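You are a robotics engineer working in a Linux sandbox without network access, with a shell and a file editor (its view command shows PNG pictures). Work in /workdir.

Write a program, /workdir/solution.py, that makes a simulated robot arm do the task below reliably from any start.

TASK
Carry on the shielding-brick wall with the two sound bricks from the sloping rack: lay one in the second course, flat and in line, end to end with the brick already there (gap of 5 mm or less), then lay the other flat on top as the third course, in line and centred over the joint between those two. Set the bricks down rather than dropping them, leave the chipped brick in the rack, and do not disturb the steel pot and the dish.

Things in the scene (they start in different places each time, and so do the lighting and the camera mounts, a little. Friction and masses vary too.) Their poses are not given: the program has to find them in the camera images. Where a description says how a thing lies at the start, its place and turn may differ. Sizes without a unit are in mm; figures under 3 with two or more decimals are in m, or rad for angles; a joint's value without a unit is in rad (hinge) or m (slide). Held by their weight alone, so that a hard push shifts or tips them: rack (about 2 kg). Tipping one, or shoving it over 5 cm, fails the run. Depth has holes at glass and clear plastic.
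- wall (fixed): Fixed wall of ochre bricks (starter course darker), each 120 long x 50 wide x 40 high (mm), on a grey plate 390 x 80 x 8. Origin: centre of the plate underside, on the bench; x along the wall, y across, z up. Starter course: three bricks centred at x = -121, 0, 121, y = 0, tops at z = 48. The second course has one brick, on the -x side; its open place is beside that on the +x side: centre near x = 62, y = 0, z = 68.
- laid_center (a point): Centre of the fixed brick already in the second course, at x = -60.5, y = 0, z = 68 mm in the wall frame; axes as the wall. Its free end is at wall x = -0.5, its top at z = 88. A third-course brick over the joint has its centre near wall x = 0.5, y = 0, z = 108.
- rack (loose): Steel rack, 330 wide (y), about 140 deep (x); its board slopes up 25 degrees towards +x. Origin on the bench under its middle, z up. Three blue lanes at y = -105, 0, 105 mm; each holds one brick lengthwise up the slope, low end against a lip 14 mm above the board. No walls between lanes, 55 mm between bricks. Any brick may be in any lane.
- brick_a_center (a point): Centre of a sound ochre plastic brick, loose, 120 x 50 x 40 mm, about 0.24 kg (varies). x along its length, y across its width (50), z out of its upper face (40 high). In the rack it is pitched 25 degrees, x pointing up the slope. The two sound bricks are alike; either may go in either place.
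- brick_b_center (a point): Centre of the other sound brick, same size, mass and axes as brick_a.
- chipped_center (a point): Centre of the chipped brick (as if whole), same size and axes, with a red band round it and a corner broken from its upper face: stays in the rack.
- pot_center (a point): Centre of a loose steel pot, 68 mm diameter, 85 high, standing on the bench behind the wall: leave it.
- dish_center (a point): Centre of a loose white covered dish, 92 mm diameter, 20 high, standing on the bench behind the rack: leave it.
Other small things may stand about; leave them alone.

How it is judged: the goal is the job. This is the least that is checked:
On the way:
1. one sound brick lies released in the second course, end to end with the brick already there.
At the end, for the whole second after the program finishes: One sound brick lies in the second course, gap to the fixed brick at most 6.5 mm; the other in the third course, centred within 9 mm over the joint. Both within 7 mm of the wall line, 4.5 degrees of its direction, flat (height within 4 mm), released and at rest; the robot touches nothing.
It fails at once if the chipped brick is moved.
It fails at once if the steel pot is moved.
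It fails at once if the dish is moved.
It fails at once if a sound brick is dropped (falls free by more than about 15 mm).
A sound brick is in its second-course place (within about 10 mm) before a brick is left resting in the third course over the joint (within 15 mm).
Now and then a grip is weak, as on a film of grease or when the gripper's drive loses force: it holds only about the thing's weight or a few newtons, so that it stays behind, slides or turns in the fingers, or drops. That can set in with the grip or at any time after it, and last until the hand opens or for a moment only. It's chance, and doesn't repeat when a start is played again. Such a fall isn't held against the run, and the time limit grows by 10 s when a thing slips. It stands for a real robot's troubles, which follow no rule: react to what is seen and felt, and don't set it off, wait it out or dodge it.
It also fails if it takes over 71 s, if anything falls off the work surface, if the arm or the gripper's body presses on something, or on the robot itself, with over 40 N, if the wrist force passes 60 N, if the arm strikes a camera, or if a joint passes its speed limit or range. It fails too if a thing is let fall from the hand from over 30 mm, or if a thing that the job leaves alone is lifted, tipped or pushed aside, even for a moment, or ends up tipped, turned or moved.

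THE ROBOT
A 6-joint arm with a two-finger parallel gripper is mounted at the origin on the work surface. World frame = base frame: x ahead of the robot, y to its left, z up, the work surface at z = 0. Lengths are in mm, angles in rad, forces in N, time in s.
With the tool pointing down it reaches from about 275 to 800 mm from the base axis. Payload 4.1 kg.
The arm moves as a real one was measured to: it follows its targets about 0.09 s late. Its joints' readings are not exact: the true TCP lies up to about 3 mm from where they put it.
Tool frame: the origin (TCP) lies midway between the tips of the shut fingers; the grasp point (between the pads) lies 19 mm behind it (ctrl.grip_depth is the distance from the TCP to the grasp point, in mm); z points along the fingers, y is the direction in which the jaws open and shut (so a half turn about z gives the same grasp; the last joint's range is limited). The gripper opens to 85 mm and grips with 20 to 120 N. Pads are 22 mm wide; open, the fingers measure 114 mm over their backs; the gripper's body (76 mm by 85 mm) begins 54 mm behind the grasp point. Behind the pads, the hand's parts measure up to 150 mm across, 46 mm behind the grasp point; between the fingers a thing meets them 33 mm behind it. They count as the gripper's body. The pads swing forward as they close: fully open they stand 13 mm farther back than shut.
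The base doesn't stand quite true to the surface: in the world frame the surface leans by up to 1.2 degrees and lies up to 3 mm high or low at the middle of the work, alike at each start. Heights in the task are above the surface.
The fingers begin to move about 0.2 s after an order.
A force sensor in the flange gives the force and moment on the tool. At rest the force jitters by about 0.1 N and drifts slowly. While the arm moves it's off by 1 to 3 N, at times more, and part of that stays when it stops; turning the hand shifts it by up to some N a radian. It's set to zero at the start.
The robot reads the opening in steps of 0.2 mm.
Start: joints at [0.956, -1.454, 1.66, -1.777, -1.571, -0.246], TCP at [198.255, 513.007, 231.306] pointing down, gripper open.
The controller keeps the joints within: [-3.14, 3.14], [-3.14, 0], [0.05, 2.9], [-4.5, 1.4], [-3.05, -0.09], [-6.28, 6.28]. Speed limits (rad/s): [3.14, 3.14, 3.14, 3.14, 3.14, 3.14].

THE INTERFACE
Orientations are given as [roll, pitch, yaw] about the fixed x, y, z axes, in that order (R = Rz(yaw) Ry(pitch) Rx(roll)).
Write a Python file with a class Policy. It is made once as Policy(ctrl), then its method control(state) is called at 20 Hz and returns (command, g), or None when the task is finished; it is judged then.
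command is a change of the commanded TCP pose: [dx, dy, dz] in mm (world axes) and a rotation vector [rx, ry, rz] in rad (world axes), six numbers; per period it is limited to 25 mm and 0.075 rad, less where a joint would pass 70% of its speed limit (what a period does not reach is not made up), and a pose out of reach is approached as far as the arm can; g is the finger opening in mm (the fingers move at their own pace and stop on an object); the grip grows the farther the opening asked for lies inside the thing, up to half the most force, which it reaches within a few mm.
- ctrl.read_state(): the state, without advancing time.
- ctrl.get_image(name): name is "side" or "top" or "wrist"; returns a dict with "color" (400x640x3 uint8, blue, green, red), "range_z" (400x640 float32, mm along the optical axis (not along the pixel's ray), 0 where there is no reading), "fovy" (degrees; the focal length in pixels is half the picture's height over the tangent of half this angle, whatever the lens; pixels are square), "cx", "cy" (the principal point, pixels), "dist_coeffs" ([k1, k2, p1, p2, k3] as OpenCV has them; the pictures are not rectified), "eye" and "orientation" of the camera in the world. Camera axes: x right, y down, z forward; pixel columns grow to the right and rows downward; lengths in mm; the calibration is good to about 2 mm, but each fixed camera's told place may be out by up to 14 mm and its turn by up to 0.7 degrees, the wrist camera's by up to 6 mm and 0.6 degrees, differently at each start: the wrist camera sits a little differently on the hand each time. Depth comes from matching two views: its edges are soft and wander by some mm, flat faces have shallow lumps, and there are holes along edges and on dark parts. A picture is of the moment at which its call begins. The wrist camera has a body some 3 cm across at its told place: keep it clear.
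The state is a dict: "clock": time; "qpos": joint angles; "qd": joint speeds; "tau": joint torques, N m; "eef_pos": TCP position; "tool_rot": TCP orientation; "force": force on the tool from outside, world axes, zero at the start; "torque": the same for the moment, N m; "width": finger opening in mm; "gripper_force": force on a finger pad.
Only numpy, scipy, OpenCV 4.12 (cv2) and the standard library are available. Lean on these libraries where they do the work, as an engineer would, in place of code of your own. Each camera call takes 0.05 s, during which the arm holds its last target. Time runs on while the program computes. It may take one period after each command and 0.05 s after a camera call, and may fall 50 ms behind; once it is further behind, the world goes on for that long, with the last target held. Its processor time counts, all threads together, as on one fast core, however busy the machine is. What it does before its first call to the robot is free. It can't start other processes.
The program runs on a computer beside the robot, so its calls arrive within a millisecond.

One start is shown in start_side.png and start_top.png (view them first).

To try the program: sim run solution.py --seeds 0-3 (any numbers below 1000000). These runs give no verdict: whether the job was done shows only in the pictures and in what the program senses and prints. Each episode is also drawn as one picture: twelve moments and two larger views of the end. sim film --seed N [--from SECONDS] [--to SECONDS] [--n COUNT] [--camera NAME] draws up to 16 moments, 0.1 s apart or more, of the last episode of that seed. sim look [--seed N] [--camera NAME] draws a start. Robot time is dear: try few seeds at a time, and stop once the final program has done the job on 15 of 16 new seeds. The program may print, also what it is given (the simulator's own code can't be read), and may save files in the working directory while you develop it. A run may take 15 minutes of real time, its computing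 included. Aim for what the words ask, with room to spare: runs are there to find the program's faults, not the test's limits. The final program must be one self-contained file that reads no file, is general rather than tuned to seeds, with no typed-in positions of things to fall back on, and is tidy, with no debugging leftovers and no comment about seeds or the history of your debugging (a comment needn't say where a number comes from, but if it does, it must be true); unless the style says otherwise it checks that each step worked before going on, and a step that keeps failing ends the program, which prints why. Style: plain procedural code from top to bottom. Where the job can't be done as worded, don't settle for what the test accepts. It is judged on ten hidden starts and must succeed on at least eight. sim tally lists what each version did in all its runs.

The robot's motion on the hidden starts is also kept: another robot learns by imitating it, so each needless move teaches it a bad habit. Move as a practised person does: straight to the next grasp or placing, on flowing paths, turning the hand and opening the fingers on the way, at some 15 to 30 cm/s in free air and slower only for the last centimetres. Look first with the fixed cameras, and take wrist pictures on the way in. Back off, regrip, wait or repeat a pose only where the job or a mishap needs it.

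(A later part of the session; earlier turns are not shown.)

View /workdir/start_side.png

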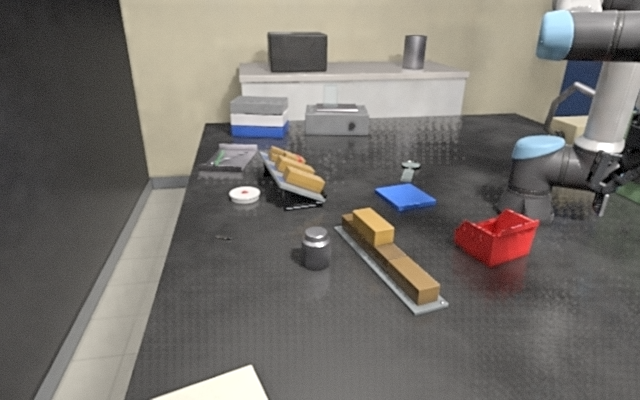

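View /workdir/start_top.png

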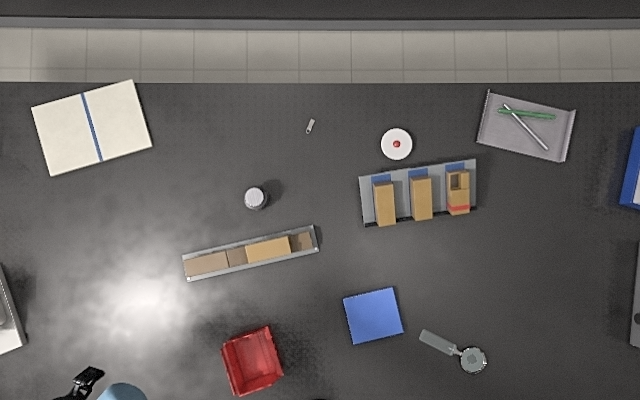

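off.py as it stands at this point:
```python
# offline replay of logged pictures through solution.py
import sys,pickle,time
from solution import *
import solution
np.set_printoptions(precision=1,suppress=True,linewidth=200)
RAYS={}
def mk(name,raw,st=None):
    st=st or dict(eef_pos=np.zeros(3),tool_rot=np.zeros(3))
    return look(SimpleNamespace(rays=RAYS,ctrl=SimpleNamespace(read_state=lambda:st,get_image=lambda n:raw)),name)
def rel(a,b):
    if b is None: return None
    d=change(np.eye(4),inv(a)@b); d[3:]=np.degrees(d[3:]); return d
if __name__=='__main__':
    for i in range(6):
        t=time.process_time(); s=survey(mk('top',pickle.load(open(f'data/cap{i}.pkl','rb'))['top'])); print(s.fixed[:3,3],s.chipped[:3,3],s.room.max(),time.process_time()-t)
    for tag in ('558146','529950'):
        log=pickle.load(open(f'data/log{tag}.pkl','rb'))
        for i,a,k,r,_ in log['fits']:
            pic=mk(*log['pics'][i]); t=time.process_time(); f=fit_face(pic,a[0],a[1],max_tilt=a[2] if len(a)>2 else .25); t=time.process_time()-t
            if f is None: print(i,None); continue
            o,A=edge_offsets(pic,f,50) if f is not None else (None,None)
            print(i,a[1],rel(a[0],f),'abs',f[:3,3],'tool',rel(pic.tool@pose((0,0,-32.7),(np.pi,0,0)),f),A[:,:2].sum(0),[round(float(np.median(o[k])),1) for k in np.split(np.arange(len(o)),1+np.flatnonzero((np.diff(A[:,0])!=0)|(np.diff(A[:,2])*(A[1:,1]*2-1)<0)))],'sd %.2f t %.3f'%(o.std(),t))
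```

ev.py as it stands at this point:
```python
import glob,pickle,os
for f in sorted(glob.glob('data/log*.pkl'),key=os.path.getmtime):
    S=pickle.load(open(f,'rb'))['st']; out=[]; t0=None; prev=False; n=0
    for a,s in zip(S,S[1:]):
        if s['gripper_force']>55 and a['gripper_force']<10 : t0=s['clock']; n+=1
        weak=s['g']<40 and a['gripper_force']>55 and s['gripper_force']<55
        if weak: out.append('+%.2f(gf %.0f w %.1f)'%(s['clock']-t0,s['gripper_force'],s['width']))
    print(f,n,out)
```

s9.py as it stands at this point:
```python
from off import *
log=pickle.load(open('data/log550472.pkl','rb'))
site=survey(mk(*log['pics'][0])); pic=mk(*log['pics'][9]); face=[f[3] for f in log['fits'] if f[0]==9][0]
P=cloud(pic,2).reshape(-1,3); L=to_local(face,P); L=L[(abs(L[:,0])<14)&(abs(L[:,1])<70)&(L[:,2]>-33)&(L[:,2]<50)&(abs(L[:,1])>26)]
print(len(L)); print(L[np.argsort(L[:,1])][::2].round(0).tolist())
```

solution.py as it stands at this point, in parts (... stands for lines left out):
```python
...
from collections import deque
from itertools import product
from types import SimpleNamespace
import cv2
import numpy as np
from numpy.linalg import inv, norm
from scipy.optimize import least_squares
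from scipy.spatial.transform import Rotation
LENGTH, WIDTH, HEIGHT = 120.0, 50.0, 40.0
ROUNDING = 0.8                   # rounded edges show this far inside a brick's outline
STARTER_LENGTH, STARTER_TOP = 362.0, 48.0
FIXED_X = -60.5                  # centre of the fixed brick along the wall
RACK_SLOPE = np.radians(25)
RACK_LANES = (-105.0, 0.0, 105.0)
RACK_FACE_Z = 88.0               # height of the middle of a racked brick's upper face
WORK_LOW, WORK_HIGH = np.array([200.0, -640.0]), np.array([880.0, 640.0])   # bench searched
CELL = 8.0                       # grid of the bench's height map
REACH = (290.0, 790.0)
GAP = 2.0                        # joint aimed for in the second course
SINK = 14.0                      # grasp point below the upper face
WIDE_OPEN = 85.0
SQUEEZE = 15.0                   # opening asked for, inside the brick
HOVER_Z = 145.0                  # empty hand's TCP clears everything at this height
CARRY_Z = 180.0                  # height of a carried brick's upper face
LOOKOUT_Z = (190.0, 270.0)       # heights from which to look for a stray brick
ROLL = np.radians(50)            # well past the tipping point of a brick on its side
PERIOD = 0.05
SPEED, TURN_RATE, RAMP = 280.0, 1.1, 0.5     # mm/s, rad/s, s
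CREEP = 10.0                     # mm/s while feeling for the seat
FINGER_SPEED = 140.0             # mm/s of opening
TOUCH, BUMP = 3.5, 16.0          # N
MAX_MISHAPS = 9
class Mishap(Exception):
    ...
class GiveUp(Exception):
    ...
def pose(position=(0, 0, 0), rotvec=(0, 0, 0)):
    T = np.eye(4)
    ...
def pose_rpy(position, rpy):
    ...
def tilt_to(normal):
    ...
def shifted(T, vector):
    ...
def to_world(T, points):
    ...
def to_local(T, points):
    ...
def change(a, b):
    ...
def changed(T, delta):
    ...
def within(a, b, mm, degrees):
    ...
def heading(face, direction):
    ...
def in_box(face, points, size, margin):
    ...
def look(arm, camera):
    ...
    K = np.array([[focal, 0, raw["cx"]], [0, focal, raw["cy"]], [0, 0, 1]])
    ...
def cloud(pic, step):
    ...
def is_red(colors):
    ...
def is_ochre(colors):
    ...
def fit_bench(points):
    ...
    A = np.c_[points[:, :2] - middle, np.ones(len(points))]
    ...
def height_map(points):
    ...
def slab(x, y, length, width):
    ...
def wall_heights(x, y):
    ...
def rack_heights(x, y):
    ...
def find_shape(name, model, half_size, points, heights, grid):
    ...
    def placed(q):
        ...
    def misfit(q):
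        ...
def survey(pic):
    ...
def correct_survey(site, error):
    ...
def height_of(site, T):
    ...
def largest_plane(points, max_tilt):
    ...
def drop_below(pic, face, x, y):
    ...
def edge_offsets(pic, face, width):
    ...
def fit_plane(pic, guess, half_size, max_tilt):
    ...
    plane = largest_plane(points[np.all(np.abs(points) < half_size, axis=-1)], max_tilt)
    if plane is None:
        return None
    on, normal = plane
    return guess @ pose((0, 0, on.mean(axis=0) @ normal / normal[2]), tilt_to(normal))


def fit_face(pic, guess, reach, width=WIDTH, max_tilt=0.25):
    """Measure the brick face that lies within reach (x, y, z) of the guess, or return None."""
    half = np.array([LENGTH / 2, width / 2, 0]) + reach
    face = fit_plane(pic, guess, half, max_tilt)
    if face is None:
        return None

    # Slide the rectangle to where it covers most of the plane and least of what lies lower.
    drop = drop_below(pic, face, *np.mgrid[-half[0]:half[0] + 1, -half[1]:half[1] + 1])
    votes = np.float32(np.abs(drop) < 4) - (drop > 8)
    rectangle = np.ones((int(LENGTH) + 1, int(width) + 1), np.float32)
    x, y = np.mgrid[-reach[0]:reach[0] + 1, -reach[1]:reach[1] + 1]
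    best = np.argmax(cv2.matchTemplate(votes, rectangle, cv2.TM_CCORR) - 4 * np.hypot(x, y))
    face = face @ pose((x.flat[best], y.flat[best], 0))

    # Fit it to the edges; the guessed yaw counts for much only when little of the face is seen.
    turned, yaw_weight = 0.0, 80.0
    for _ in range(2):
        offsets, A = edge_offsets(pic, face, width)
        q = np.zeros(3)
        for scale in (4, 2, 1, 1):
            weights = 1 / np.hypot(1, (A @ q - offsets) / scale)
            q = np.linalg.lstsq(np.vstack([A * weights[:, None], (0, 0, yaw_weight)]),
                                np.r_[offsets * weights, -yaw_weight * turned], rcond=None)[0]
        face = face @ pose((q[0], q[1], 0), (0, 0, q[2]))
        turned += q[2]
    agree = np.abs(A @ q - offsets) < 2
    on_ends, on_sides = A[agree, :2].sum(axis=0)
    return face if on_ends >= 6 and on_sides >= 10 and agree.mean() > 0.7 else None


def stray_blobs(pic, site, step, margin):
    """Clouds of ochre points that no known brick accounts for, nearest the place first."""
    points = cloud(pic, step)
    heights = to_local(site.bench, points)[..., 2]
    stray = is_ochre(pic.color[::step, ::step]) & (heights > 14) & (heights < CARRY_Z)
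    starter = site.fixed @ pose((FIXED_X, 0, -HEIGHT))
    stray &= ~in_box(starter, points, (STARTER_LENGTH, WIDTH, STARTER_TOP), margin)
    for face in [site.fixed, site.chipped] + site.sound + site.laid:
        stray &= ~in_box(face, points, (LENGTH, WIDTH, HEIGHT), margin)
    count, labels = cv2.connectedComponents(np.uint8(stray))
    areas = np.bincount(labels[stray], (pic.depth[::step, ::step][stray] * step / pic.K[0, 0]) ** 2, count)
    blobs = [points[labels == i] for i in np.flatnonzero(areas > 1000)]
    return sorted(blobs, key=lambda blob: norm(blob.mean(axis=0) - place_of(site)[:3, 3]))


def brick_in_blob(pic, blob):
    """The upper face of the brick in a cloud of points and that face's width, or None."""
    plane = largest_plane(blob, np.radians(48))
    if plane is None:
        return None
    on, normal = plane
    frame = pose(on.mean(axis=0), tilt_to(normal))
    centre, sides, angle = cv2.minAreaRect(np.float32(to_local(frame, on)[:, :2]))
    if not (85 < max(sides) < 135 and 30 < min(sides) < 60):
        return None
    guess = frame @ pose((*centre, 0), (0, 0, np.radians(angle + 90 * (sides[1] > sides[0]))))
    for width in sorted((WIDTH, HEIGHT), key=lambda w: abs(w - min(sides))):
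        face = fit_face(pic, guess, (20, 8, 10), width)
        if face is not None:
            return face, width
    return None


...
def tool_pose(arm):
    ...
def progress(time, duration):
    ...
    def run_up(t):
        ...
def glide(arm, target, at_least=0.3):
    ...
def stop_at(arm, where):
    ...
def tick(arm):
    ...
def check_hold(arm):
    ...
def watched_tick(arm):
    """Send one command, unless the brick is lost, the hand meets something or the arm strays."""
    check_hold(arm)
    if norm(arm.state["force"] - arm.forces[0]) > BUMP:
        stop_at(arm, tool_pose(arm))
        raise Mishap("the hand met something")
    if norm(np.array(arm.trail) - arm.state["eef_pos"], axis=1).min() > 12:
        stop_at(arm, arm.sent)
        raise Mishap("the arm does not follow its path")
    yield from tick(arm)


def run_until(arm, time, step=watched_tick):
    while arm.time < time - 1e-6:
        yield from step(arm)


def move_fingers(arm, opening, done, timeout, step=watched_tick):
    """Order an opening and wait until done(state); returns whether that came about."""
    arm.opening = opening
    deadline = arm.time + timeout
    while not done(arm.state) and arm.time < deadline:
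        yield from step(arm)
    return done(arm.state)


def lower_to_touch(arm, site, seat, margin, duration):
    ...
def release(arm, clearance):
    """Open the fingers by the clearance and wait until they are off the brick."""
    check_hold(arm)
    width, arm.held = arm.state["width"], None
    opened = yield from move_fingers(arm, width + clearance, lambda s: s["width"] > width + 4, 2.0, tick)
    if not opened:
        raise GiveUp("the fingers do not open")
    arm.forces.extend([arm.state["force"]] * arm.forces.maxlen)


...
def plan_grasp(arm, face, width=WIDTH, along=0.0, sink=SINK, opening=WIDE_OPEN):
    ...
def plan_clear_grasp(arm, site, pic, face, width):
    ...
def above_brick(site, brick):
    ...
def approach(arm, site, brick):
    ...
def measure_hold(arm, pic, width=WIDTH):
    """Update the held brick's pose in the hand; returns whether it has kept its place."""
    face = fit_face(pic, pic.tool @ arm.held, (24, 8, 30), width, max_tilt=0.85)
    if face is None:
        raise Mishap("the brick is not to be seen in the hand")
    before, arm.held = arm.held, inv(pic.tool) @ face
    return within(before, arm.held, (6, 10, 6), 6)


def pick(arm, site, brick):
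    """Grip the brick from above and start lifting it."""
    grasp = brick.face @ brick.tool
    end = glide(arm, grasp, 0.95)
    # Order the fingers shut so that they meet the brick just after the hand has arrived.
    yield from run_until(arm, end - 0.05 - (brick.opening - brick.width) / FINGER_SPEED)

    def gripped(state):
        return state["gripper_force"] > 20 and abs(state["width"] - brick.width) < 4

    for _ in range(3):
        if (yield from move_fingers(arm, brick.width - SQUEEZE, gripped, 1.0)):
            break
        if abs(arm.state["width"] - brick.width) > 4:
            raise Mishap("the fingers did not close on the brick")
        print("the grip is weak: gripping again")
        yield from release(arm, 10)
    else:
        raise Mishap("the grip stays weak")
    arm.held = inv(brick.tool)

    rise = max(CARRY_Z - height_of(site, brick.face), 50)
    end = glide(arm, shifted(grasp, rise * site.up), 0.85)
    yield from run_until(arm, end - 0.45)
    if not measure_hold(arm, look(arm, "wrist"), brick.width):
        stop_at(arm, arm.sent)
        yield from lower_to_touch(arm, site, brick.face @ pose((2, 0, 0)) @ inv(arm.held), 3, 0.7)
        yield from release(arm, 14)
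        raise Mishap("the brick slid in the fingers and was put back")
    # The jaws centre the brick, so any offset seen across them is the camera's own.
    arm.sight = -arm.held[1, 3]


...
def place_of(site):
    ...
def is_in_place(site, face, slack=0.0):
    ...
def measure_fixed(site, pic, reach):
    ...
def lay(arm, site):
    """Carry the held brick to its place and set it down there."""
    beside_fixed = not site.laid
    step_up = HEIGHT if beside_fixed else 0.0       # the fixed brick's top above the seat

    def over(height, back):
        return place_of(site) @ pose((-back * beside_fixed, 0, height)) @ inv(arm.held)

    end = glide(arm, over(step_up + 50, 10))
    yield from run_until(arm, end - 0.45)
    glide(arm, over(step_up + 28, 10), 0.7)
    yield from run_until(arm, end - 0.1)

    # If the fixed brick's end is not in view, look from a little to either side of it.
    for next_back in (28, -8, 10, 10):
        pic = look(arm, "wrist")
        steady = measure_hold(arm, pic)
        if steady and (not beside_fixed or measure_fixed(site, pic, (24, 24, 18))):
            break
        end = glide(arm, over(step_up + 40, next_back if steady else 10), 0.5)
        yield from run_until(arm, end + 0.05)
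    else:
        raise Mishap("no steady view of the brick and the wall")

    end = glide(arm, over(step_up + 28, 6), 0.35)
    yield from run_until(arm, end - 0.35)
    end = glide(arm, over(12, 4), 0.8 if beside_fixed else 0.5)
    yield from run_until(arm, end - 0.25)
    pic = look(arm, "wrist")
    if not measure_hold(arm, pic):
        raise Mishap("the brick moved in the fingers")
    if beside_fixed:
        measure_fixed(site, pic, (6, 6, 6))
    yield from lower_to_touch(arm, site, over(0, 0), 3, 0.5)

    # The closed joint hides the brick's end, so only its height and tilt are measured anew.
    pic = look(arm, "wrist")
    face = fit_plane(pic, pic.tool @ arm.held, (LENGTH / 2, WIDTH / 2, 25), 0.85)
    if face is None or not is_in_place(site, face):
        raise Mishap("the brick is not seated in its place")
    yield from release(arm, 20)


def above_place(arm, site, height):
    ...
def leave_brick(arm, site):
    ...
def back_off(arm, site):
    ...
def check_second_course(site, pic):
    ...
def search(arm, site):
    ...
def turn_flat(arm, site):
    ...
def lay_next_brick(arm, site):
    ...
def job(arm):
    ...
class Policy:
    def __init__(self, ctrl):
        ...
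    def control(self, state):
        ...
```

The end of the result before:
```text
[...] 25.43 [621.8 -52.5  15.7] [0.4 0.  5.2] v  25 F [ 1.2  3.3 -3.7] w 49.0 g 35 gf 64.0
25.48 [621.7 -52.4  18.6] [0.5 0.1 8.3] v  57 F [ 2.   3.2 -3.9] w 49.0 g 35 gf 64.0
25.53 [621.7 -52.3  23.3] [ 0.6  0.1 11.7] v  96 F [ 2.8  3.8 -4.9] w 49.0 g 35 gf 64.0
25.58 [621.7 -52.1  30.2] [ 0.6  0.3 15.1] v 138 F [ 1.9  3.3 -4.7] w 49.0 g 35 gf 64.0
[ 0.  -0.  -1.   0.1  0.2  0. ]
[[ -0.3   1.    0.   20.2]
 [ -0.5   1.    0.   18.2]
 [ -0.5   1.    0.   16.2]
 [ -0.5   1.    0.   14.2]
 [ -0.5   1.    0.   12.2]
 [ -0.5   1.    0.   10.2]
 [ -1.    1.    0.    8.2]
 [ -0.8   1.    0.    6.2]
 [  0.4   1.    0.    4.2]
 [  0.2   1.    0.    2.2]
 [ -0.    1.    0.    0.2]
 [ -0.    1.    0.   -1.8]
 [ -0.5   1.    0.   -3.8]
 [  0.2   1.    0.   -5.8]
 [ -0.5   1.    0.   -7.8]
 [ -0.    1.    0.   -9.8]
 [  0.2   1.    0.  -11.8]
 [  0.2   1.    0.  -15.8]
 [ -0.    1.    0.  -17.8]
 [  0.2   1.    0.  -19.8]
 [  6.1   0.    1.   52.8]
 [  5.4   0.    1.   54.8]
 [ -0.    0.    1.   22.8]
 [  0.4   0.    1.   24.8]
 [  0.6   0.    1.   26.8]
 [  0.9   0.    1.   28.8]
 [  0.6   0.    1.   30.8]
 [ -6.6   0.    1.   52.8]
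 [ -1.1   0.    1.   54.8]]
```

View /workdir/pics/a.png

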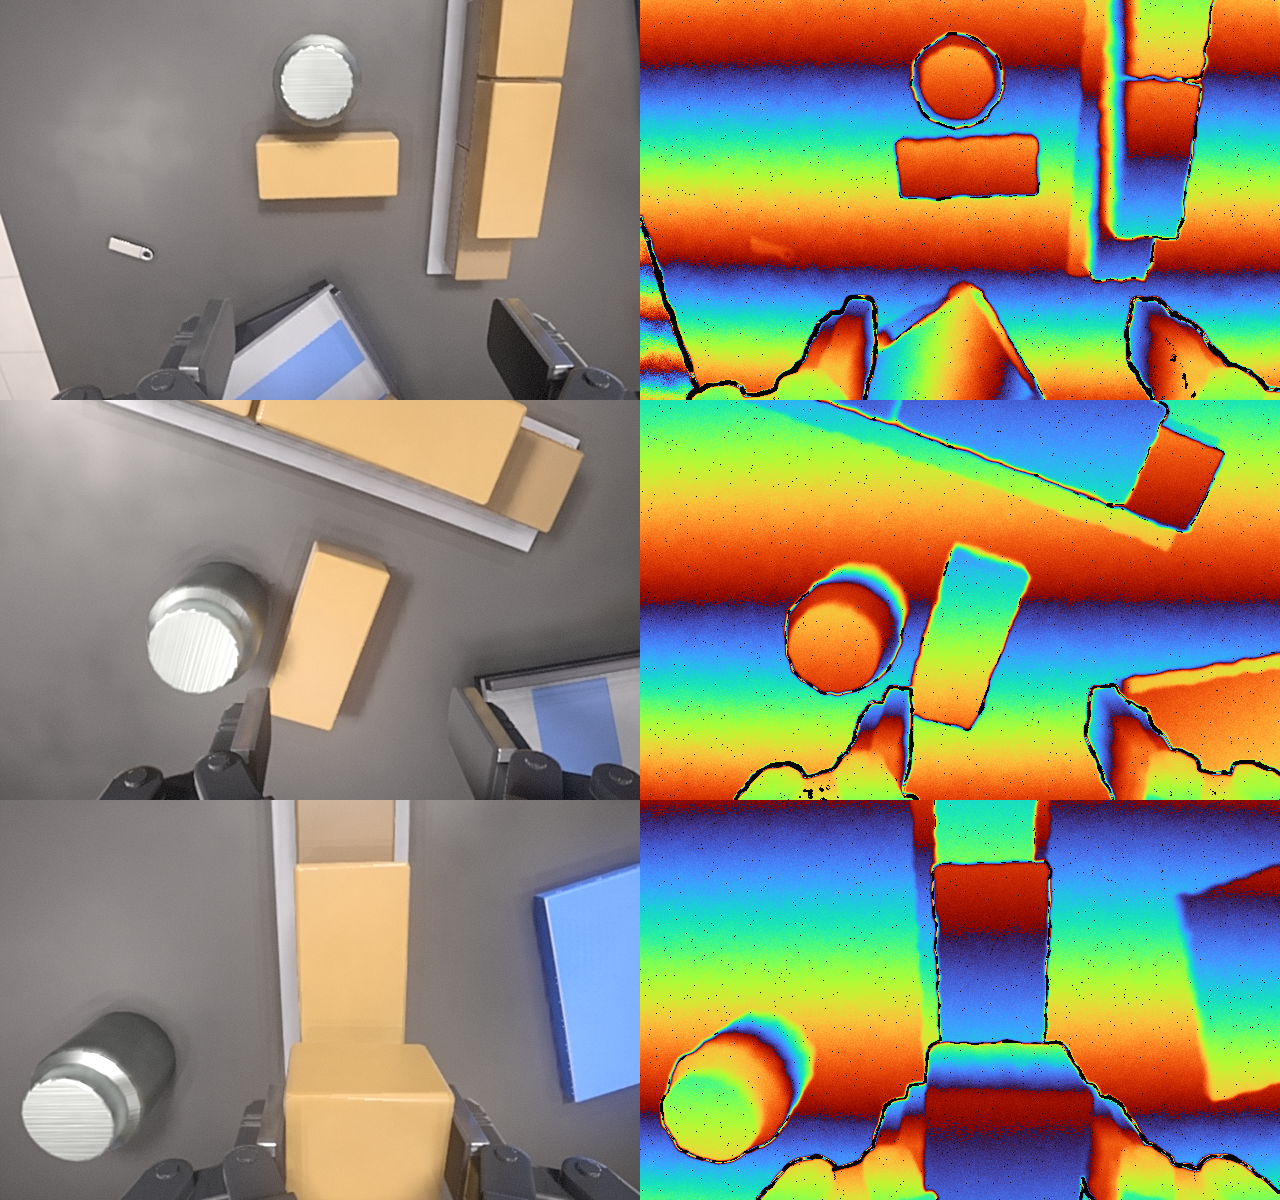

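```bash
cd /workdir; python3 - <<'E'
s=open('solution.py').read()
def rep(a,b):
    global s
    assert s.count(a)==1,a
    s=s.replace(a,b)
rep('''def fit_face(pic, guess, reach, width=WIDTH, max_tilt=0.25):
    """Measure the brick face that lies within reach (x, y, z) of the guess, or return None."""
    half = np.array([LENGTH / 2, width / 2, 0]) + reach
    face = fit_plane(pic, guess, half, max_tilt)
    if face is None:
        return None
''','''def fit_face(pic, guess, reach, width=WIDTH, in_jaws=False):
    """Measure the brick face that lies within reach (x, y, z) of the guess, or return None.

    A brick in the jaws may have pitched far, but cannot have moved across them, so its sides
    need not be in view.
    """
    half = np.array([LENGTH / 2, width / 2, 0]) + reach
    plane = fit_plane(pic, guess, half, STEEPEST if in_jaws else 0.25)
    if plane is None:
        return None
''')
rep("drop = drop_below(pic, face, *np.mgrid[-half[0]","drop = drop_below(pic, plane, *np.mgrid[-half[0]")
rep("face = face @ pose((x.flat[best], y.flat[best], 0))","face = plane @ pose((x.flat[best], y.flat[best], 0))")
rep('''    return face if on_ends >= 6 and on_sides >= 10 and agree.mean() > 0.7 else None
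''','''    if on_ends >= 6 and on_sides >= (24 if in_jaws else 10) and agree.mean() > 0.7:
        return face
    if on_ends >= 10 and in_jaws:
        return plane @ pose((to_local(plane, face[:3, 3])[0], 0, 0))
    return None
''')
rep("width, max_tilt=0.85)","width, in_jaws=True)")
rep("WIDTH / 2, 25), 0.85)","WIDTH / 2, 25), STEEPEST)")
rep("largest_plane(blob, np.radians(48))","largest_plane(blob, STEEPEST)")
rep("\nGAP = 2.0","STEEPEST = np.radians(48)        # tilt up to which a face counts as the upper one\n\nGAP = 2.0")
rep('norm(arm.state["force"] - arm.forces[0])','norm(arm.state["force"] - np.median(arm.forces, axis=0))')
rep('''    arm.forces.extend([arm.state["force"]] * arm.forces.maxlen)
''','')
rep("def move_fingers(arm, opening, done, timeout, step=watched_tick):","def move_fingers(arm, opening, done, timeout):")
rep('''arm.time < deadline:
        yield from step(arm)''','''arm.time < deadline:
        yield from tick(arm)''')
rep('''    opened = yield from move_fingers(arm, width + clearance, lambda s: s["width"] > width + 4, 2.0, tick)
    if not opened:''','''    if not (yield from move_fingers(arm, width + clearance, lambda s: s["width"] > width + 4, 2.0)):''')
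rep('''    end = glide(arm, shifted(grasp, rise * site.up), 0.85)
''','''    end = glide(arm, shifted(grasp, rise * site.up), 0.85)
    yield from tick(arm)            # the jolt of the closing fingers is no bump
''')
open('solution.py','w').write(s)
E
sed -i 's/^for tag.*//' /dev/null
cat > re.tmp <<'E'
from off import *
import glob
bad=0;n=0
for f in glob.glob('data/log*.pkl'):
    log=pickle.load(open(f,'rb'))
    for i,a,k,r,_ in log['fits']:
        if tuple(a[1])==(24,8,30):
            g=fit_face(mk(*log['pics'][i]),*a,in_jaws=True); n+=1
            if (r is None)!=(g is None) or (r is not None and abs(rel(r,g)).max()>.1): print(f,i,rel(a[0],r),rel(a[0],g))
print(n)
E
python3 re.tmp | cut -c1-120
cat > turn.py <<'E'

VERBOSE = True
_pick = pick
_N = [0]
def pick(arm, site, brick):
    _N[0] += 1
    if _N[0] > 2: return (yield from _pick(arm, site, brick))
    nominal = brick.tool
    key = int(abs(_LOG['pics'][0][1]['eye'][0]) * 1000)
    ang = np.radians(20) * (1 if (_N[0] + key) % 2 else -1)
    brick.tool = pose((0, 0, -6)) @ pose(rotvec=(0, ang, 0)) @ pose((0, 0, 14)) @ nominal
    yield from run_until(arm, glide(arm, brick.face @ brick.tool @ pose((0, 0, -60))))
    yield from _pick(arm, site, brick)
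    arm.held = inv(plan_grasp(arm, None).tool); print('   pretending no turn of', np.degrees(ang))
E
cat solution.py hook.py turn.py > devt.py; sim run devt.py --seeds 22-23
```

```text
data/log538655.pkl 19 None [-0.2 -0.  -1.   0.1  0.2  0. ]
data/log538655.pkl 20 None [ -1.3  -0.  -10.8  -0.4  -9.2   0. ]
data/log538655.pkl 21 None [ -1.3  -0.  -10.9  -0.5  -9.3   0. ]
data/log538655.pkl 22 None [ -1.3  -0.  -10.8  -0.2  -9.2   0. ]
data/log538655.pkl 23 None [ -1.1  -0.  -10.8  -0.4  -9.3  -0. ]
data/log538655.pkl 24 None [ -1.3  -0.  -10.9  -0.4  -9.4   0. ]
data/log538655.pkl 25 None [ -1.3  -0.  -10.9  -0.4  -9.3   0. ]
198
seed 22: ran (21.36 s, 0.31 s of it while the program computed)
  peaks (forces smoothed over 0.04 s; joint_speed as a share of its limit): {'wrist_N': 8.15, 'joint_speed': 0.59}
  printed:
       fit 1 2.01 (28, 28, 22) [ 7.6  3.7 -1.3 -0.2 -0.3  0.7]
       fit 2 4.56 (24, 8, 30) [-2.1 -0.8 -0.2  0.2  0.2  0.1]
       pretending no turn of 20.0
       fit 3 6.56 (24, 8, 30) [ -4.    0.1  -9.3   0.3 -19.8   0. ]
       fit 4 7.46 (24, 8, 30) [-0.1 -0.1 -0.  -0.  -0.   0.1]
       fit 4 7.46 (24, 24, 18) None
       fit 5 8.06 (24, 8, 30) [ 0.1  0.1  0.  -0.  -0.  -0.1]
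       fit 5 8.06 (24, 24, 18) [-0.6  2.  -0.1  0.4 -1.2  0.5]
       fit 6 8.71 (24, 8, 30) [-0.  -0.1 -0.   0.1  0.  -0. ]
       fit 6 8.71 (6, 6, 6) [-0.5  0.2 -0.3 -0.2  0.1  0.4]
       place 0 0.0 [ 0.1 -0.   1.3 -0.1  0.6 -0. ] True
       fit 8 10.36 (12, 12, 12) [ 2.1 -0.4  0.8 -0.5  0.7  0. ]
       place 0 0.7 [ 2.1 -0.4  0.8 -0.5  0.7  0. ] True
    course 2 is laid
       fit 9 12.06 (28, 28, 22) [-0.8 -2.3 -0.3  0.2 -0.2  0.7]
       fit 10 14.61 (24, 8, 30) [ 0.  -0.1 -0.9 -0.4 -0.   0.1]
       pretending no turn of -20.0
       fit 11 16.71 (24, 8, 30) [ 1.8  0.  -9.3 -0.4 19.9  0.3]
       fit 12 17.61 (24, 8, 30) [-0.3  0.1  0.   0.   0.1 -0.1]
       fit 13 17.91 (24, 8, 30) [ 0.1 -0.1 -0.  -0.1 -0.  -0.1]
       place 1 0.0 [ 0.  -0.1 -0.3 -0.   0.5  0. ] True
       fit 15 19.71 (12, 12, 12) [ 0.7 -0.3 -0.3 -0.4  0.6 -0.3]
       place 1 0.7 [ 0.7 -0.3 -0.3 -0.4  0.6 -0.3] True
    course 3 is laid
    log 534032 clock 20.0583 weak ticks 0
seed 23: ran (27.09 s, 0.29 s of it while the program computed)
  peaks (forces smoothed over 0.04 s; joint_speed as a share of its limit): {'wrist_N': 11.95, 'joint_speed': 0.66}
  printed:
       fit 1 3.39 (28, 28, 22) [ 1.6  8.1  9.1 -0.2  0.2  0.7]
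       fit 2 5.94 (24, 8, 30) [-11.   -0.8 -21.    0.1   0.   -0.2]
    at 6.1 s: the brick slipped out of the fingers
       fit 4 8.29 (20, 8, 10) [ 0.2 -0.6  0.  -0.  -0.  -0.6]
       place 0 0.0 [579.1  69.7   1.2  15.5 -21.9  71. ] False
       fit 5 8.89 (28, 28, 22) [-1.1  0.2  0.   0.2  0.2 -0.2]
       fit 6 11.44 (24, 8, 30) [ 0.3 -0.7 -1.  -0.2  0.2  0.1]
       pretending no turn of 20.0
       fit 7 14.04 (24, 8, 30) [ -1.6   0.3  -9.2  -0.2 -19.8  -0.3]
       fit 8 14.94 (24, 8, 30) [ 0.1 -0.1 -0.   0.1 -0.   0. ]
       fit 8 14.94 (24, 24, 18) None
       fit 9 15.54 (24, 8, 30) [-0.1 -0.  -0.  -0.1  0.   0.2]
       fit 9 15.54 (24, 24, 18) [ 4.3 -2.7 -3.9 -0.2  0.7  0.5]
       fit 10 16.19 (24, 8, 30) [ 0.1 -0.  -0.   0.  -0.1  0.1]
       fit 10 16.19 (6, 6, 6) [ 0.4  0.2  0.2 -0.  -0.7 -0.1]
       place 0 0.0 [-0.   0.   0.7  0.   0.5 -0. ] True
       fit 12 17.89 (12, 12, 12) [-0.7 -0.7  1.  -0.   0.4 -0.3]
       place 0 0.7 [-0.7 -0.7  1.  -0.   0.4 -0.3] True
    course 2 is laid
       fit 13 19.69 (28, 28, 22) [-1.   1.   0.   0.1  0.2  0.6]
       fit 14 21.44 (24, 8, 30) [ 0.9  0.1 -0.5  0.  -0.   0.1]
       fit 15 23.44 (24, 8, 30) [-0.1  0.1 -0.  -0.1  0.  -0. ]
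       fit 16 23.74 (24, 8, 30) [-0.1 -0.1  0.  -0.1  0.   0.2]
       place 1 0.0 [0.  0.  0.9 0.  0.4 0. ] True
       fit 18 25.44 (12, 12, 12) [ 0.  -0.9  1.   0.1  0.3  0.1]
       place 1 0.7 [ 0.  -0.9  1.   0.1  0.3  0.1] True
    course 3 is laid
    log 556243 clock 25.7917 weak ticks 6
seed 22 drawn, picture: /workdir/pics/film_37_22.png
seed 23 drawn, picture: /workdir/pics/film_37_23.png
2 run
sed: couldn't edit /dev/null: not a regular file
```

```bash
cd /workdir; cat > pb.py <<'E'

_mh = measure_hold; _N = [0]
def measure_hold(*a):
    _N[0] += 1
    return _mh(*a) and _N[0] != 1
_gl = glide
def glide(arm, *a):
    st = arm.state; q = st['qpos'].copy(); q[5] += 3 * (_N[0] == 2); arm.state = dict(st, qpos=q)
    r = _gl(arm, *a); arm.state = st
    if r - arm.time > 1.5: print('   glide %.1f s, q6 %.2f' % (r - arm.time, st['qpos'][5]))
    return r
E
cat solution.py hook.py pb.py > devt.py; sim run devt.py --seeds 24; sed -n '395,900p' solution.py; awk 'length>105{print FILENAME":"FNR": "length}' solution.py
```

```text
seed 24: ran (26.13 s, 0.28 s of it while the program computed)
  peaks (forces smoothed over 0.04 s; joint_speed as a share of its limit): {'wrist_N': 10.21, 'joint_speed': 0.46}
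  printed:
       glide 2.0 s, q6 -0.25
    at 4.1 s: the brick slid in the fingers and was put back
       place 0 0.0 [-496.5   52.9    0.4   19.3   20.5  -86.4] False
       glide 4.8 s, q6 0.19
       place 0 0.0 [ 0.   0.  -0.   0.   0.2  0. ] True
       place 0 0.7 [ 0.6  0.1  0.3  0.  -0.   0.4] True
    course 2 is laid
       glide 4.8 s, q6 -5.37
       glide 2.0 s, q6 -0.21
       place 1 0.0 [-0.  -0.  -0.3  0.   0.   0. ] True
       place 1 0.7 [ 0.4 -0.   0.2  0.1  0.   0.2] True
    course 3 is laid
    log 553197 clock 24.8333 weak ticks 0
seed 24 drawn, picture: /workdir/pics/film_38_24.png
1 run
    centre, sides, angle = cv2.minAreaRect(np.float32(to_local(frame, on)[:, :2]))
    if not (85 < max(sides) < 135 and 30 < min(sides) < 60):
        return None
    guess = frame @ pose((*centre, 0), (0, 0, np.radians(angle + 90 * (sides[1] > sides[0]))))
    for width in sorted((WIDTH, HEIGHT), key=lambda w: abs(w - min(sides))):
        face = fit_face(pic, guess, (20, 8, 10), width)
        if face is not None:
            return face, width
    return None


# ---------------------------------------------------------------- motion
# The commanded pose is a sum of smooth strokes.  A stroke begun before the last one has ended
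# rounds the corner between them, and a correction is just one more stroke.

def tool_pose(arm):
    return pose_rpy(arm.state["eef_pos"], arm.state["tool_rot"])


def progress(time, duration):
    """Share of a stroke done after this time: steady speed between raised-cosine ramps."""
    ramp = min(RAMP, duration / 2)

    def run_up(t):
        t = max(t, 0)
        return t - ramp / 2 if t > ramp else t / 2 - ramp / (2 * np.pi) * np.sin(np.pi * t / ramp)

    return (run_up(time) - run_up(time - duration + ramp)) / (duration - ramp)


def glide(arm, target, at_least=0.3):
    """Add a stroke that brings the tool to the target; returns the time at which it ends."""
    delta = change(arm.goal, target)
    # Turn the long way round if the short way would wind the last joint near its limit.
    unwind = np.zeros(6)
    if abs(delta[5]) > 1 and abs(arm.state["qpos"][5] - delta[5]) > 4.2:
        unwind[5] = -2 * np.pi * np.sign(delta[5])
    cruise = max(norm(delta[:3]) / SPEED, norm((delta + unwind)[3:]) / TURN_RATE)
    duration = max(cruise + RAMP if cruise > RAMP else 2 * np.sqrt(cruise * RAMP), at_least)
    arm.strokes += [(arm.time, duration, part) for part in (delta, unwind) if part.any()]
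    arm.goal = target
    return arm.time + duration


def stop_at(arm, where):
    arm.base = arm.goal = where
    arm.strokes = []


def tick(arm):
    """Send one period's command."""
    arm.time += PERIOD
    while arm.strokes and arm.time >= arm.strokes[0][0] + arm.strokes[0][1]:
        arm.base = changed(arm.base, arm.strokes.pop(0)[2])
    target = arm.base
    for start, duration, delta in arm.strokes:
        target = changed(target, delta * progress(arm.time - start, duration))
    command = change(arm.sent, target)
    command /= max(1, norm(command[:3]) / 24, norm(command[3:]) / 0.072)
    arm.sent = changed(arm.sent, command)
    arm.trail.append(arm.sent[:3, 3])
    arm.forces.append(arm.state["force"])
    yield command, arm.opening


def check_hold(arm):
    """Stop if the fingers have closed past the brick they held."""
    if arm.held is not None and arm.state["width"] < arm.opening + SQUEEZE - 5:
        arm.held = None
        stop_at(arm, arm.sent)
        raise Mishap("the brick slipped out of the fingers")


def watched_tick(arm):
    """Send one command, unless the brick is lost, the hand meets something or the arm strays."""
    check_hold(arm)
    if norm(arm.state["force"] - np.median(arm.forces, axis=0)) > BUMP:
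        stop_at(arm, tool_pose(arm))
        raise Mishap("the hand met something")
    if norm(np.array(arm.trail) - arm.state["eef_pos"], axis=1).min() > 12:
        stop_at(arm, arm.sent)
        raise Mishap("the arm does not follow its path")
    yield from tick(arm)


def run_until(arm, time, step=watched_tick):
    while arm.time < time - 1e-6:
        yield from step(arm)


def move_fingers(arm, opening, done, timeout):
    """Order an opening and wait until done(state); returns whether that came about."""
    arm.opening = opening
    deadline = arm.time + timeout
    while not done(arm.state) and arm.time < deadline:
        yield from tick(arm)
    return done(arm.state)


def lower_to_touch(arm, site, seat, margin, duration):
    """Bring the tool to just above the seat, then creep down until the brick is borne."""
    free = np.mean(list(arm.forces)[-3:], axis=0) @ site.up
    end = glide(arm, shifted(seat, margin * site.up), duration)
    while arm.state["force"] @ site.up - free < TOUCH:
        if (arm.sent - seat)[:3, 3] @ site.up < -margin - 2:
            break
        if arm.time >= end - 0.22:
            glide(arm, shifted(arm.goal, -CREEP * PERIOD * site.up), 0.2)
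        yield from watched_tick(arm)
    stop_at(arm, tool_pose(arm))
    yield from tick(arm)


def release(arm, clearance):
    """Open the fingers by the clearance and wait until they are off the brick."""
    check_hold(arm)
    width, arm.held = arm.state["width"], None
    if not (yield from move_fingers(arm, width + clearance, lambda s: s["width"] > width + 4, 2.0)):
        raise GiveUp("the fingers do not open")


# ---------------------------------------------------------------- picking

def plan_grasp(arm, face, width=WIDTH, along=0.0, sink=SINK, opening=WIDE_OPEN):
    """A brick to be picked; 'tool' is the pose of the tool relative to its face."""
    tool = pose((along, -arm.sight, -sink - arm.ctrl.grip_depth), (np.pi, 0, 0))
    return SimpleNamespace(face=face, width=width, tool=tool, opening=opening)


def plan_clear_grasp(arm, site, pic, face, width):
    """The most central, deep and open grasp on a stray brick that leaves room for the hand."""
    on_edge = cv2.morphologyEx(pic.depth, cv2.MORPH_GRADIENT, np.ones((3, 3), np.uint8)) > 5
    points = cloud(pic, 2)[~on_edge[::2, ::2]]      # soft edges give points in mid-air
    points = points[to_local(site.bench, points)[:, 2] < HOVER_Z]
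    points = points[norm(points - face[:3, 3], axis=1) < 150]
    points = points[~in_box(face, points, (LENGTH, width, WIDTH + HEIGHT - width), 4)]
    # Turn the hand little, but keep the camera over a sloping brick's high end.
    face = heading(face, pic.tool[:3, 0] + site.fixed[:3, 0] + 6 * site.up)
    options = []
    for sink, along, spare in product((SINK, 3) if width == WIDTH else (1,),
                                      (0, 15, -15, 30, -30, 42, -42), (30, 12)):
        # The camera must be over the nearer end to see it in the hand.
        turned = face @ pose(rotvec=(0, 0, np.pi * (along < 0)))
        brick = plan_grasp(arm, turned, width, abs(along), sink, width + spare)
        x, y, z = to_local(turned @ brick.tool, points).T
        fingers = (np.abs(x) < 15) & (np.abs(y) < brick.opening / 2 + 17) & (z < 0)
        links = (np.abs(x) < 22) & (np.abs(y) < brick.opening / 2 + 35) & (z < -52)
        body = (np.abs(x) < 42) & (np.abs(y) < 46) & (z < -70)
        camera = (np.abs(x - 80) < 25) & (np.abs(y + 16) < 30) & (z < -115)
        options.append((np.sum(fingers | links | body | camera), brick))
        if options[-1][0] < 8:
            break
    in_the_way, brick = min(options, key=lambda option: option[0])
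    if in_the_way > 150:
        raise GiveUp("there is no room for the fingers round the stray brick")
    return brick


def above_brick(site, brick):
    """The grasp, drawn back along the fingers to a height that clears everything."""
    grasp = brick.face @ brick.tool
    back = (HOVER_Z - height_of(site, grasp)) / (brick.face[:3, 2] @ site.up)
    return grasp @ pose((0, 0, -np.clip(back, 80, 150)))


def approach(arm, site, brick):
    """Travel to above the brick, measuring it on the way in."""
    end = glide(arm, above_brick(site, brick))
    yield from run_until(arm, min(arm.time + 0.3, end - 0.45))
    arm.opening = brick.opening
    for moment in (end - 0.45, end + 0.1):
        yield from run_until(arm, moment)
        face = fit_face(look(arm, "wrist"), brick.face, (28, 28, 22), brick.width)
        if face is not None:
            brick.face = face
            end = max(end, glide(arm, above_brick(site, brick), 0.45))
            yield from run_until(arm, end - 0.3)
            return
    raise Mishap("the brick is not where it was seen")


def measure_hold(arm, pic, width=WIDTH):
    """Update the held brick's pose in the hand; returns whether it has kept its place."""
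    face = fit_face(pic, pic.tool @ arm.held, (24, 8, 30), width, in_jaws=True)
    if face is None:
        raise Mishap("the brick is not to be seen in the hand")
    before, arm.held = arm.held, inv(pic.tool) @ face
    return within(before, arm.held, (6, 10, 6), 6)


def pick(arm, site, brick):
    """Grip the brick from above and start lifting it."""
    grasp = brick.face @ brick.tool
    end = glide(arm, grasp, 0.95)
    # Order the fingers shut so that they meet the brick just after the hand has arrived.
    yield from run_until(arm, end - 0.05 - (brick.opening - brick.width) / FINGER_SPEED)

    def gripped(state):
        return state["gripper_force"] > 20 and abs(state["width"] - brick.width) < 4

    for _ in range(3):
        if (yield from move_fingers(arm, brick.width - SQUEEZE, gripped, 1.0)):
            break
        if abs(arm.state["width"] - brick.width) > 4:
            raise Mishap("the fingers did not close on the brick")
        print("the grip is weak: gripping again")
        yield from release(arm, 10)
    else:
        raise Mishap("the grip stays weak")
    arm.held = inv(brick.tool)

    rise = max(CARRY_Z - height_of(site, brick.face), 50)
    end = glide(arm, shifted(grasp, rise * site.up), 0.85)
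    yield from tick(arm)            # the jolt of the closing fingers is no bump
    yield from run_until(arm, end - 0.45)
    if not measure_hold(arm, look(arm, "wrist"), brick.width):
        stop_at(arm, arm.sent)
        yield from lower_to_touch(arm, site, brick.face @ pose((2, 0, 0)) @ inv(arm.held), 3, 0.7)
        yield from release(arm, 14)
        raise Mishap("the brick slid in the fingers and was put back")
    # The jaws centre the brick, so any offset seen across them is the camera's own.
    arm.sight = -arm.held[1, 3]


# ---------------------------------------------------------------- laying

def place_of(site):
    """Where the next brick's face belongs: beside the fixed brick, then over the joint."""
    if not site.laid:
        return site.fixed @ pose((-LENGTH - GAP, 0, 0))
    return site.fixed @ pose((to_local(site.fixed, site.laid[0][:3, 3])[0] / 2, 0, HEIGHT))


def is_in_place(site, face, slack=0.0):
    place = place_of(site)
    bounds = np.array([4.0 if site.laid else 2.2, 3.5, 2.3]) + slack
    return within(place, heading(face, place[:3, 0]), bounds, (2.5, 2.0, 2.5 + slack))


def measure_fixed(site, pic, reach):
    """Update the fixed brick's pose from its free end; returns whether that was in view."""
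    face = fit_face(pic, site.fixed, reach)
    if face is not None:
        site.fixed = face
    return face is not None


def lay(arm, site):
    """Carry the held brick to its place and set it down there."""
    beside_fixed = not site.laid
    step_up = HEIGHT if beside_fixed else 0.0       # the fixed brick's top above the seat

    def over(height, back):
        return place_of(site) @ pose((-back * beside_fixed, 0, height)) @ inv(arm.held)

    end = glide(arm, over(step_up + 50, 10))
    yield from run_until(arm, end - 0.45)
    glide(arm, over(step_up + 28, 10), 0.7)
    yield from run_until(arm, end - 0.1)

    # If the fixed brick's end is not in view, look from a little to either side of it.
    for next_back in (28, -8, 10, 10):
        pic = look(arm, "wrist")
        steady = measure_hold(arm, pic)
        if steady and (not beside_fixed or measure_fixed(site, pic, (24, 24, 18))):
            break
        end = glide(arm, over(step_up + 40, next_back if steady else 10), 0.5)
        yield from run_until(arm, end + 0.05)
    else:
        raise Mishap("no steady view of the brick and the wall")

    end = glide(arm, over(step_up + 28, 6), 0.35)
    yield from run_until(arm, end - 0.35)
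    end = glide(arm, over(12, 4), 0.8 if beside_fixed else 0.5)
    yield from run_until(arm, end - 0.25)
    pic = look(arm, "wrist")
    if not measure_hold(arm, pic):
        raise Mishap("the brick moved in the fingers")
    if beside_fixed:
        measure_fixed(site, pic, (6, 6, 6))
    yield from lower_to_touch(arm, site, over(0, 0), 3, 0.5)

    # The closed joint hides the brick's end, so only its height and tilt are measured anew.
    pic = look(arm, "wrist")
    face = fit_plane(pic, pic.tool @ arm.held, (LENGTH / 2, WIDTH / 2, 25), STEEPEST)
    if face is None or not is_in_place(site, face):
        raise Mishap("the brick is not seated in its place")
    yield from release(arm, 20)


def above_place(arm, site, height):
    """Tool pose over the next brick's place, turned as for laying."""
    return place_of(site) @ pose((0, 0, height)) @ plan_grasp(arm, None).tool


def leave_brick(arm, site):
    """Rise from the laid brick, checking it on the way; returns its face."""
    end = glide(arm, above_place(arm, site, 95), 0.9)
    yield from run_until(arm, end - 0.25)
    face = fit_face(look(arm, "wrist"), place_of(site), (12, 12, 12))
    if face is None or not is_in_place(site, face, slack=0.7):
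        raise Mishap("the brick does not lie in its place")
    return face


# ---------------------------------------------------------------- after a mishap

def back_off(arm, site):
    """Rise clear of the trouble, opening the hand if it is empty."""
    if arm.strokes:
        stop_at(arm, arm.sent)
    if arm.held is None:
        if arm.state["gripper_force"] > 5:
            yield from release(arm, 14)
        arm.opening = max(arm.opening, WIDTH + 14)
    clear = LOOKOUT_Z[0] if arm.held is None else HOVER_Z
    end = glide(arm, shifted(arm.goal, max(clear - height_of(site, arm.goal), 10) * site.up), 0.6)
    yield from run_until(arm, end + 0.15, tick)
    arm.sent = tool_pose(arm)       # at rest, the commanded pose is the true one
    arm.trail.append(arm.sent[:3, 3])
    stop_at(arm, arm.sent)


def check_second_course(site, pic):
    """Strike the laid brick off the list if it is seen to have been knocked out of place."""
    before = site.laid.pop()
    face = fit_face(pic, before, (20, 20, 12))
    drop = drop_below(pic, before, *np.mgrid[-55:56, -20:21])
    if face is not None and is_in_place(site, face, slack=0.7):
        site.laid.append(face)
    elif face is None and np.mean(drop > 8) < 0.05:     # covered, but not seen to have moved
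        site.laid.append(before)
    else:
        print("the brick in the second course was knocked out of place")


def search(arm, site):
    """Find the stray brick, from here, from higher up, or with the top camera's help."""
    spot, looked_from_above = arm.goal[:3, 3], False
    at_wall = norm((arm.goal - place_of(site))[:2, 3]) < 240
    if at_wall:
        yield from run_until(arm, glide(arm, above_place(arm, site, 100 if site.laid else 135)))
    pic = look(arm, "wrist")
    if at_wall and site.laid:
        check_second_course(site, pic)
    for _ in range(4):
        blobs = stray_blobs(pic, site, 2, 9)
        for blob in blobs:
            found = brick_in_blob(pic, blob)
            if found is not None:
                return pic, *found
        pointing_down = (np.pi, 0, np.arctan2(arm.goal[1, 0], arm.goal[0, 0]))
        if looked_from_above and not blobs:
            yield from run_until(arm, glide(arm, pose_rpy(arm.home[:3, 3], pointing_down)))
            pic = look(arm, "top")
            pic.eye = shifted(pic.eye, -site.top_error)
            blobs = stray_blobs(pic, site, 1, 18)
            if not blobs:
                break
        if blobs:
            spot = blobs[0].mean(axis=0)
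        radius = norm(spot[:2])
        x, y = spot[:2] * np.clip(radius, 340, 740) / radius
        arm.opening, looked_from_above = WIDE_OPEN, True
        yield from run_until(arm, glide(arm, pose_rpy((x, y, LOOKOUT_Z[1]), pointing_down)))
        pic = look(arm, "wrist")
    raise GiveUp("the brick is not to be found lying on a long face")


def turn_flat(arm, site):
    """Tip a brick gripped lying on its side onto its broad face, on a free patch of bench."""
    patches = to_world(site.bench, np.dstack([site.grid, 0 * site.room]))
    radius = norm(patches[..., :2], axis=-1)
    room = np.where((radius > 400) & (radius < 700), np.minimum(site.room, 130), 0)
    best = np.argmax(room - 0.02 * norm(patches - arm.goal[:3, 3], axis=-1))
    if room.flat[best] < 100:
        raise GiveUp("there is no free patch of bench to turn the brick on")
    x, y, _ = patches.reshape(-1, 3)[best]
    patch = site.bench @ pose((*site.grid.reshape(-1, 2)[best], 0), (0, 0, np.arctan2(y, x)))
    edge = heading(patch, arm.goal[:3, 0] + site.fixed[:3, 0]) @ pose((0, 55, 0))
    seat = edge @ pose(rotvec=(ROLL, 0, 0)) @ pose((0, HEIGHT / 2, WIDTH)) @ inv(arm.held)

    end = glide(arm, shifted(seat, (CARRY_Z - WIDTH) * site.up))
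    yield from run_until(arm, end - 0.3)
    end = glide(arm, shifted(seat, 25 * site.up))
    yield from run_until(arm, end - 0.15)
    yield from lower_to_touch(arm, site, seat, 9, 0.55)
    yield from release(arm, 16)
    end = glide(arm, arm.goal @ pose((0, 0, -50)), 0.9)
    yield from run_until(arm, end - 0.3)
    end = glide(arm, shifted(arm.goal, 90 * site.up))
    yield from run_until(arm, end - 0.4)
    return plan_grasp(arm, edge @ pose((0, -WIDTH / 2, HEIGHT)))


# ---------------------------------------------------------------- the job

def lay_next_brick(arm, site):
    """Take a sound brick to the next place, whatever befalls it on the way; returns its face."""
    brick = plan_grasp(arm, site.sound.pop(0)) if site.sound else None
    while site.mishaps < MAX_MISHAPS:
        try:
            if brick is None:
                pic, face, width = yield from search(arm, site)
                if width == WIDTH and is_in_place(site, face):
                    return face
                if not REACH[0] < norm(face[:2, 3]) < REACH[1]:
                    raise GiveUp("the brick lies out of reach")
                brick = plan_clear_grasp(arm, site, pic, face, width)
            if arm.held is None:
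                expected = brick.face
                yield from approach(arm, site, brick)
                if not site.laid and not site.mishaps:
                    correct_survey(site, (expected - brick.face)[:3, 3])
                yield from pick(arm, site, brick)
            if brick.width != WIDTH:
                brick = yield from turn_flat(arm, site)
                continue
            yield from lay(arm, site)
            return (yield from leave_brick(arm, site))
        except Mishap as mishap:
            print(f"at {arm.state['clock']:.1f} s: {mishap}")
            site.mishaps += 1
            yield from back_off(arm, site)
            if arm.held is None:
                brick = None
    raise GiveUp(f"{MAX_MISHAPS} steps have gone wrong")


def job(arm):
    try:
        site = survey(look(arm, "top"))
        # Of the two orders, take the one with the shorter way to go.
        site.sound.sort(key=lambda face: norm((face - arm.home)[:3, 3]) - norm((face - site.fixed)[:3, 3]))
        while len(site.laid) < 2:
            face = yield from lay_next_brick(arm, site)
            site.laid.append(heading(face, site.fixed[:3, 0]))
            print(f"course {len(site.laid) + 1} is laid")
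        yield from run_until(arm, arm.time + 0.3, tick)
    except GiveUp as reason:
        print(f"stopped: {reason}")


class Policy:
    def __init__(self, ctrl):
        cv2.setNumThreads(1)
        arm = SimpleNamespace(
            ctrl=ctrl, state=ctrl.read_state(), rays={}, time=0.0, opening=WIDE_OPEN,
            forces=deque([np.zeros(3)], 10),    # half a second's, to tell contact from drift
            held=None,                          # the held brick's face in the tool frame
            sight=0.0)                          # the wrist camera's error across the jaws
        arm.home = arm.sent = tool_pose(arm)
        arm.trail = deque([arm.home[:3, 3]], 5)     # the last positions sent
        stop_at(arm, arm.home)
        self.arm, self.steps = arm, job(arm)

    def control(self, state):
        self.arm.state = state
        return next(self.steps, None)
solution.py:383: 107
solution.py:828: 107
```

```bash
cd /workdir; python3 - <<'E'
s=open('solution.py').read()
def rep(a,b,n=1):
    global s
    assert s.count(a)==n,a
    s=s.replace(a,b)
def between(a,b,new):
    global s
    i=s.index(a); j=s.index(b,i); s=s[:i]+new+s[j:]
rep('''def tick(arm):''','''def brake(arm):
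    """Come to rest where the arm is heading, but go no lower than it is."""
    stop_at(arm, shifted(arm.sent, (0, 0, max(arm.state["eef_pos"][2] - arm.sent[2, 3], 0))))


def tick(arm):''')
rep('''arm.opening + SQUEEZE - 5:
        arm.held = None
        stop_at(arm, arm.sent)''','''arm.opening + SQUEEZE - 3:
        arm.held = None
        brake(arm)''')
rep('''> 12:
        stop_at(arm, arm.sent)''','''> 12:
        brake(arm)''')
rep('''brick.width):
        stop_at(arm, arm.sent)''','''brick.width):
        brake(arm)''')
rep('''    if arm.strokes:
        stop_at(arm, arm.sent)''','''    if arm.strokes:
        brake(arm)''')
between('def stray_blobs','def brick_in_blob','''def is_known(site, points, margin):
    """Which points belong to the wall or to a brick whose place is known."""
    starter = site.fixed @ pose((FIXED_X, 0, -HEIGHT))
    known = in_box(starter, points, (STARTER_LENGTH, WIDTH, STARTER_TOP), margin)
    for face in [site.fixed, site.chipped] + site.sound + site.laid:
        known |= in_box(face, points, (LENGTH, WIDTH, HEIGHT), margin)
    return known


def stray_blobs(pic, site, step, margin):
    """Clouds of ochre points that no known brick accounts for, nearest the place first."""
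    points = cloud(pic, step)
    heights = to_local(site.bench, points)[..., 2]
    stray = is_ochre(pic.color[::step, ::step]) & (heights > 14) & (heights < CARRY_Z)
    stray &= ~is_known(site, points, margin)
    count, labels = cv2.connectedComponents(np.uint8(stray))
    pixel_areas = (pic.depth[::step, ::step] * step / pic.K[0, 0]) ** 2
    areas = np.bincount(labels[stray], pixel_areas[stray], count)
    blobs = [points[labels == i] for i in np.flatnonzero(areas > 1000)]
    return sorted(blobs, key=lambda blob: norm(blob.mean(axis=0) - place_of(site)[:3, 3]))


''')
rep('''            if found is not None:
                return pic, *found''','''            if found is not None and not is_known(site, found[0][:3, 3], 18):
                return pic, *found''')
rep('''        site.sound.sort(key=lambda face: norm((face - arm.home)[:3, 3]) - norm((face - site.fixed)[:3, 3]))
''','''        start, wall = arm.home[:3, 3], site.fixed[:3, 3]
        site.sound.sort(key=lambda face: norm(face[:3, 3] - start) - norm(face[:3, 3] - wall))
''')
rep('''def is_in_place(site, face, slack=0.0):
''','''def is_in_place(site, face, slack=0.0):
    """Whether the face lies in the next place; the slack allows for a view from farther off."""
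''')
rep('''    def over(height, back):
''','''    def over(height, back):
        """Tool pose with the brick above its seat and, in the second course, short of the joint."""
''')
rep("    if not (yield from move_fingers(arm, width + clearance, lambda s: s[\"width\"] > width + 4, 2.0)):","    if not (yield from move_fingers(arm, width + clearance, lambda s: s[\"width\"] > width + 4, 2)):")
open('solution.py','w').write(s)
E
cat > chk.py <<'E'
from off import *
log=pickle.load(open('data/log550472.pkl','rb')); site=survey(mk(*log['pics'][0])); site.sound=[]
pic=mk(*log['pics'][9]); b=stray_blobs(pic,site,2,9); f=brick_in_blob(pic,b[0]); print(len(b),f[1],is_known(site,f[0][:3,3],18),is_known(site,site.chipped[:3,3],18))
E
python3 chk.py; python3 -m pyflakes solution.py 2>/dev/null; sim run solution.py --seeds 100-107
```

```text
2 50.0 False True
seed 100: ran (20.44 s, 0.19 s of it while the program computed)
  peaks (forces smoothed over 0.04 s; joint_speed as a share of its limit): {'wrist_N': 7.85, 'joint_speed': 0.61}
  printed:
    course 2 is laid
    course 3 is laid
seed 101: ran (17.57 s, 0.23 s of it while the program computed)
  peaks (forces smoothed over 0.04 s; joint_speed as a share of its limit): {'wrist_N': 8.11, 'joint_speed': 0.18}
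  printed:
    course 2 is laid
    course 3 is laid
seed 102: ran (19.69 s, 0.19 s of it while the program computed)
  peaks (forces smoothed over 0.04 s; joint_speed as a share of its limit): {'wrist_N': 6.87, 'joint_speed': 0.57}
  printed:
    course 2 is laid
    course 3 is laid
seed 103: ran (16.74 s, 0.19 s of it while the program computed)
  peaks (forces smoothed over 0.04 s; joint_speed as a share of its limit): {'wrist_N': 9.83, 'joint_speed': 0.23}
  printed:
    course 2 is laid
    course 3 is laid
seed 104: ran (20.09 s, 0.24 s of it while the program computed)
  peaks (forces smoothed over 0.04 s; joint_speed as a share of its limit): {'wrist_N': 7.5, 'joint_speed': 0.58}
  printed:
    course 2 is laid
    course 3 is laid
seed 105: ran (18.89 s, 0.19 s of it while the program computed)
  peaks (forces smoothed over 0.04 s; joint_speed as a share of its limit): {'wrist_N': 4.61, 'joint_speed': 0.53}
  printed:
    course 2 is laid
    course 3 is laid
seed 106: ran (16.63 s, 0.23 s of it while the program computed)
  peaks (forces smoothed over 0.04 s; joint_speed as a share of its limit): {'wrist_N': 9.24, 'joint_speed': 0.21}
  printed:
    course 2 is laid
    course 3 is laid
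seed 107: ran (20.31 s, 0.26 s of it while the program computed)
  peaks (forces smoothed over 0.04 s; joint_speed as a share of its limit): {'wrist_N': 7.03, 'joint_speed': 0.42}
  printed:
    course 2 is laid
    course 3 is laid
seed 100 drawn, picture: /workdir/pics/film_46_100.png
seed 101 drawn, picture: /workdir/pics/film_46_101.png
seed 102 drawn, picture: /workdir/pics/film_46_102.png
seed 103 drawn, picture: /workdir/pics/film_46_103.png
seed 104 drawn, picture: /workdir/pics/film_46_104.png
seed 105 drawn, picture: /workdir/pics/film_46_105.png
seed 106 drawn, picture: /workdir/pics/film_46_106.png
seed 107 drawn, picture: /workdir/pics/film_46_107.png
8 run
```

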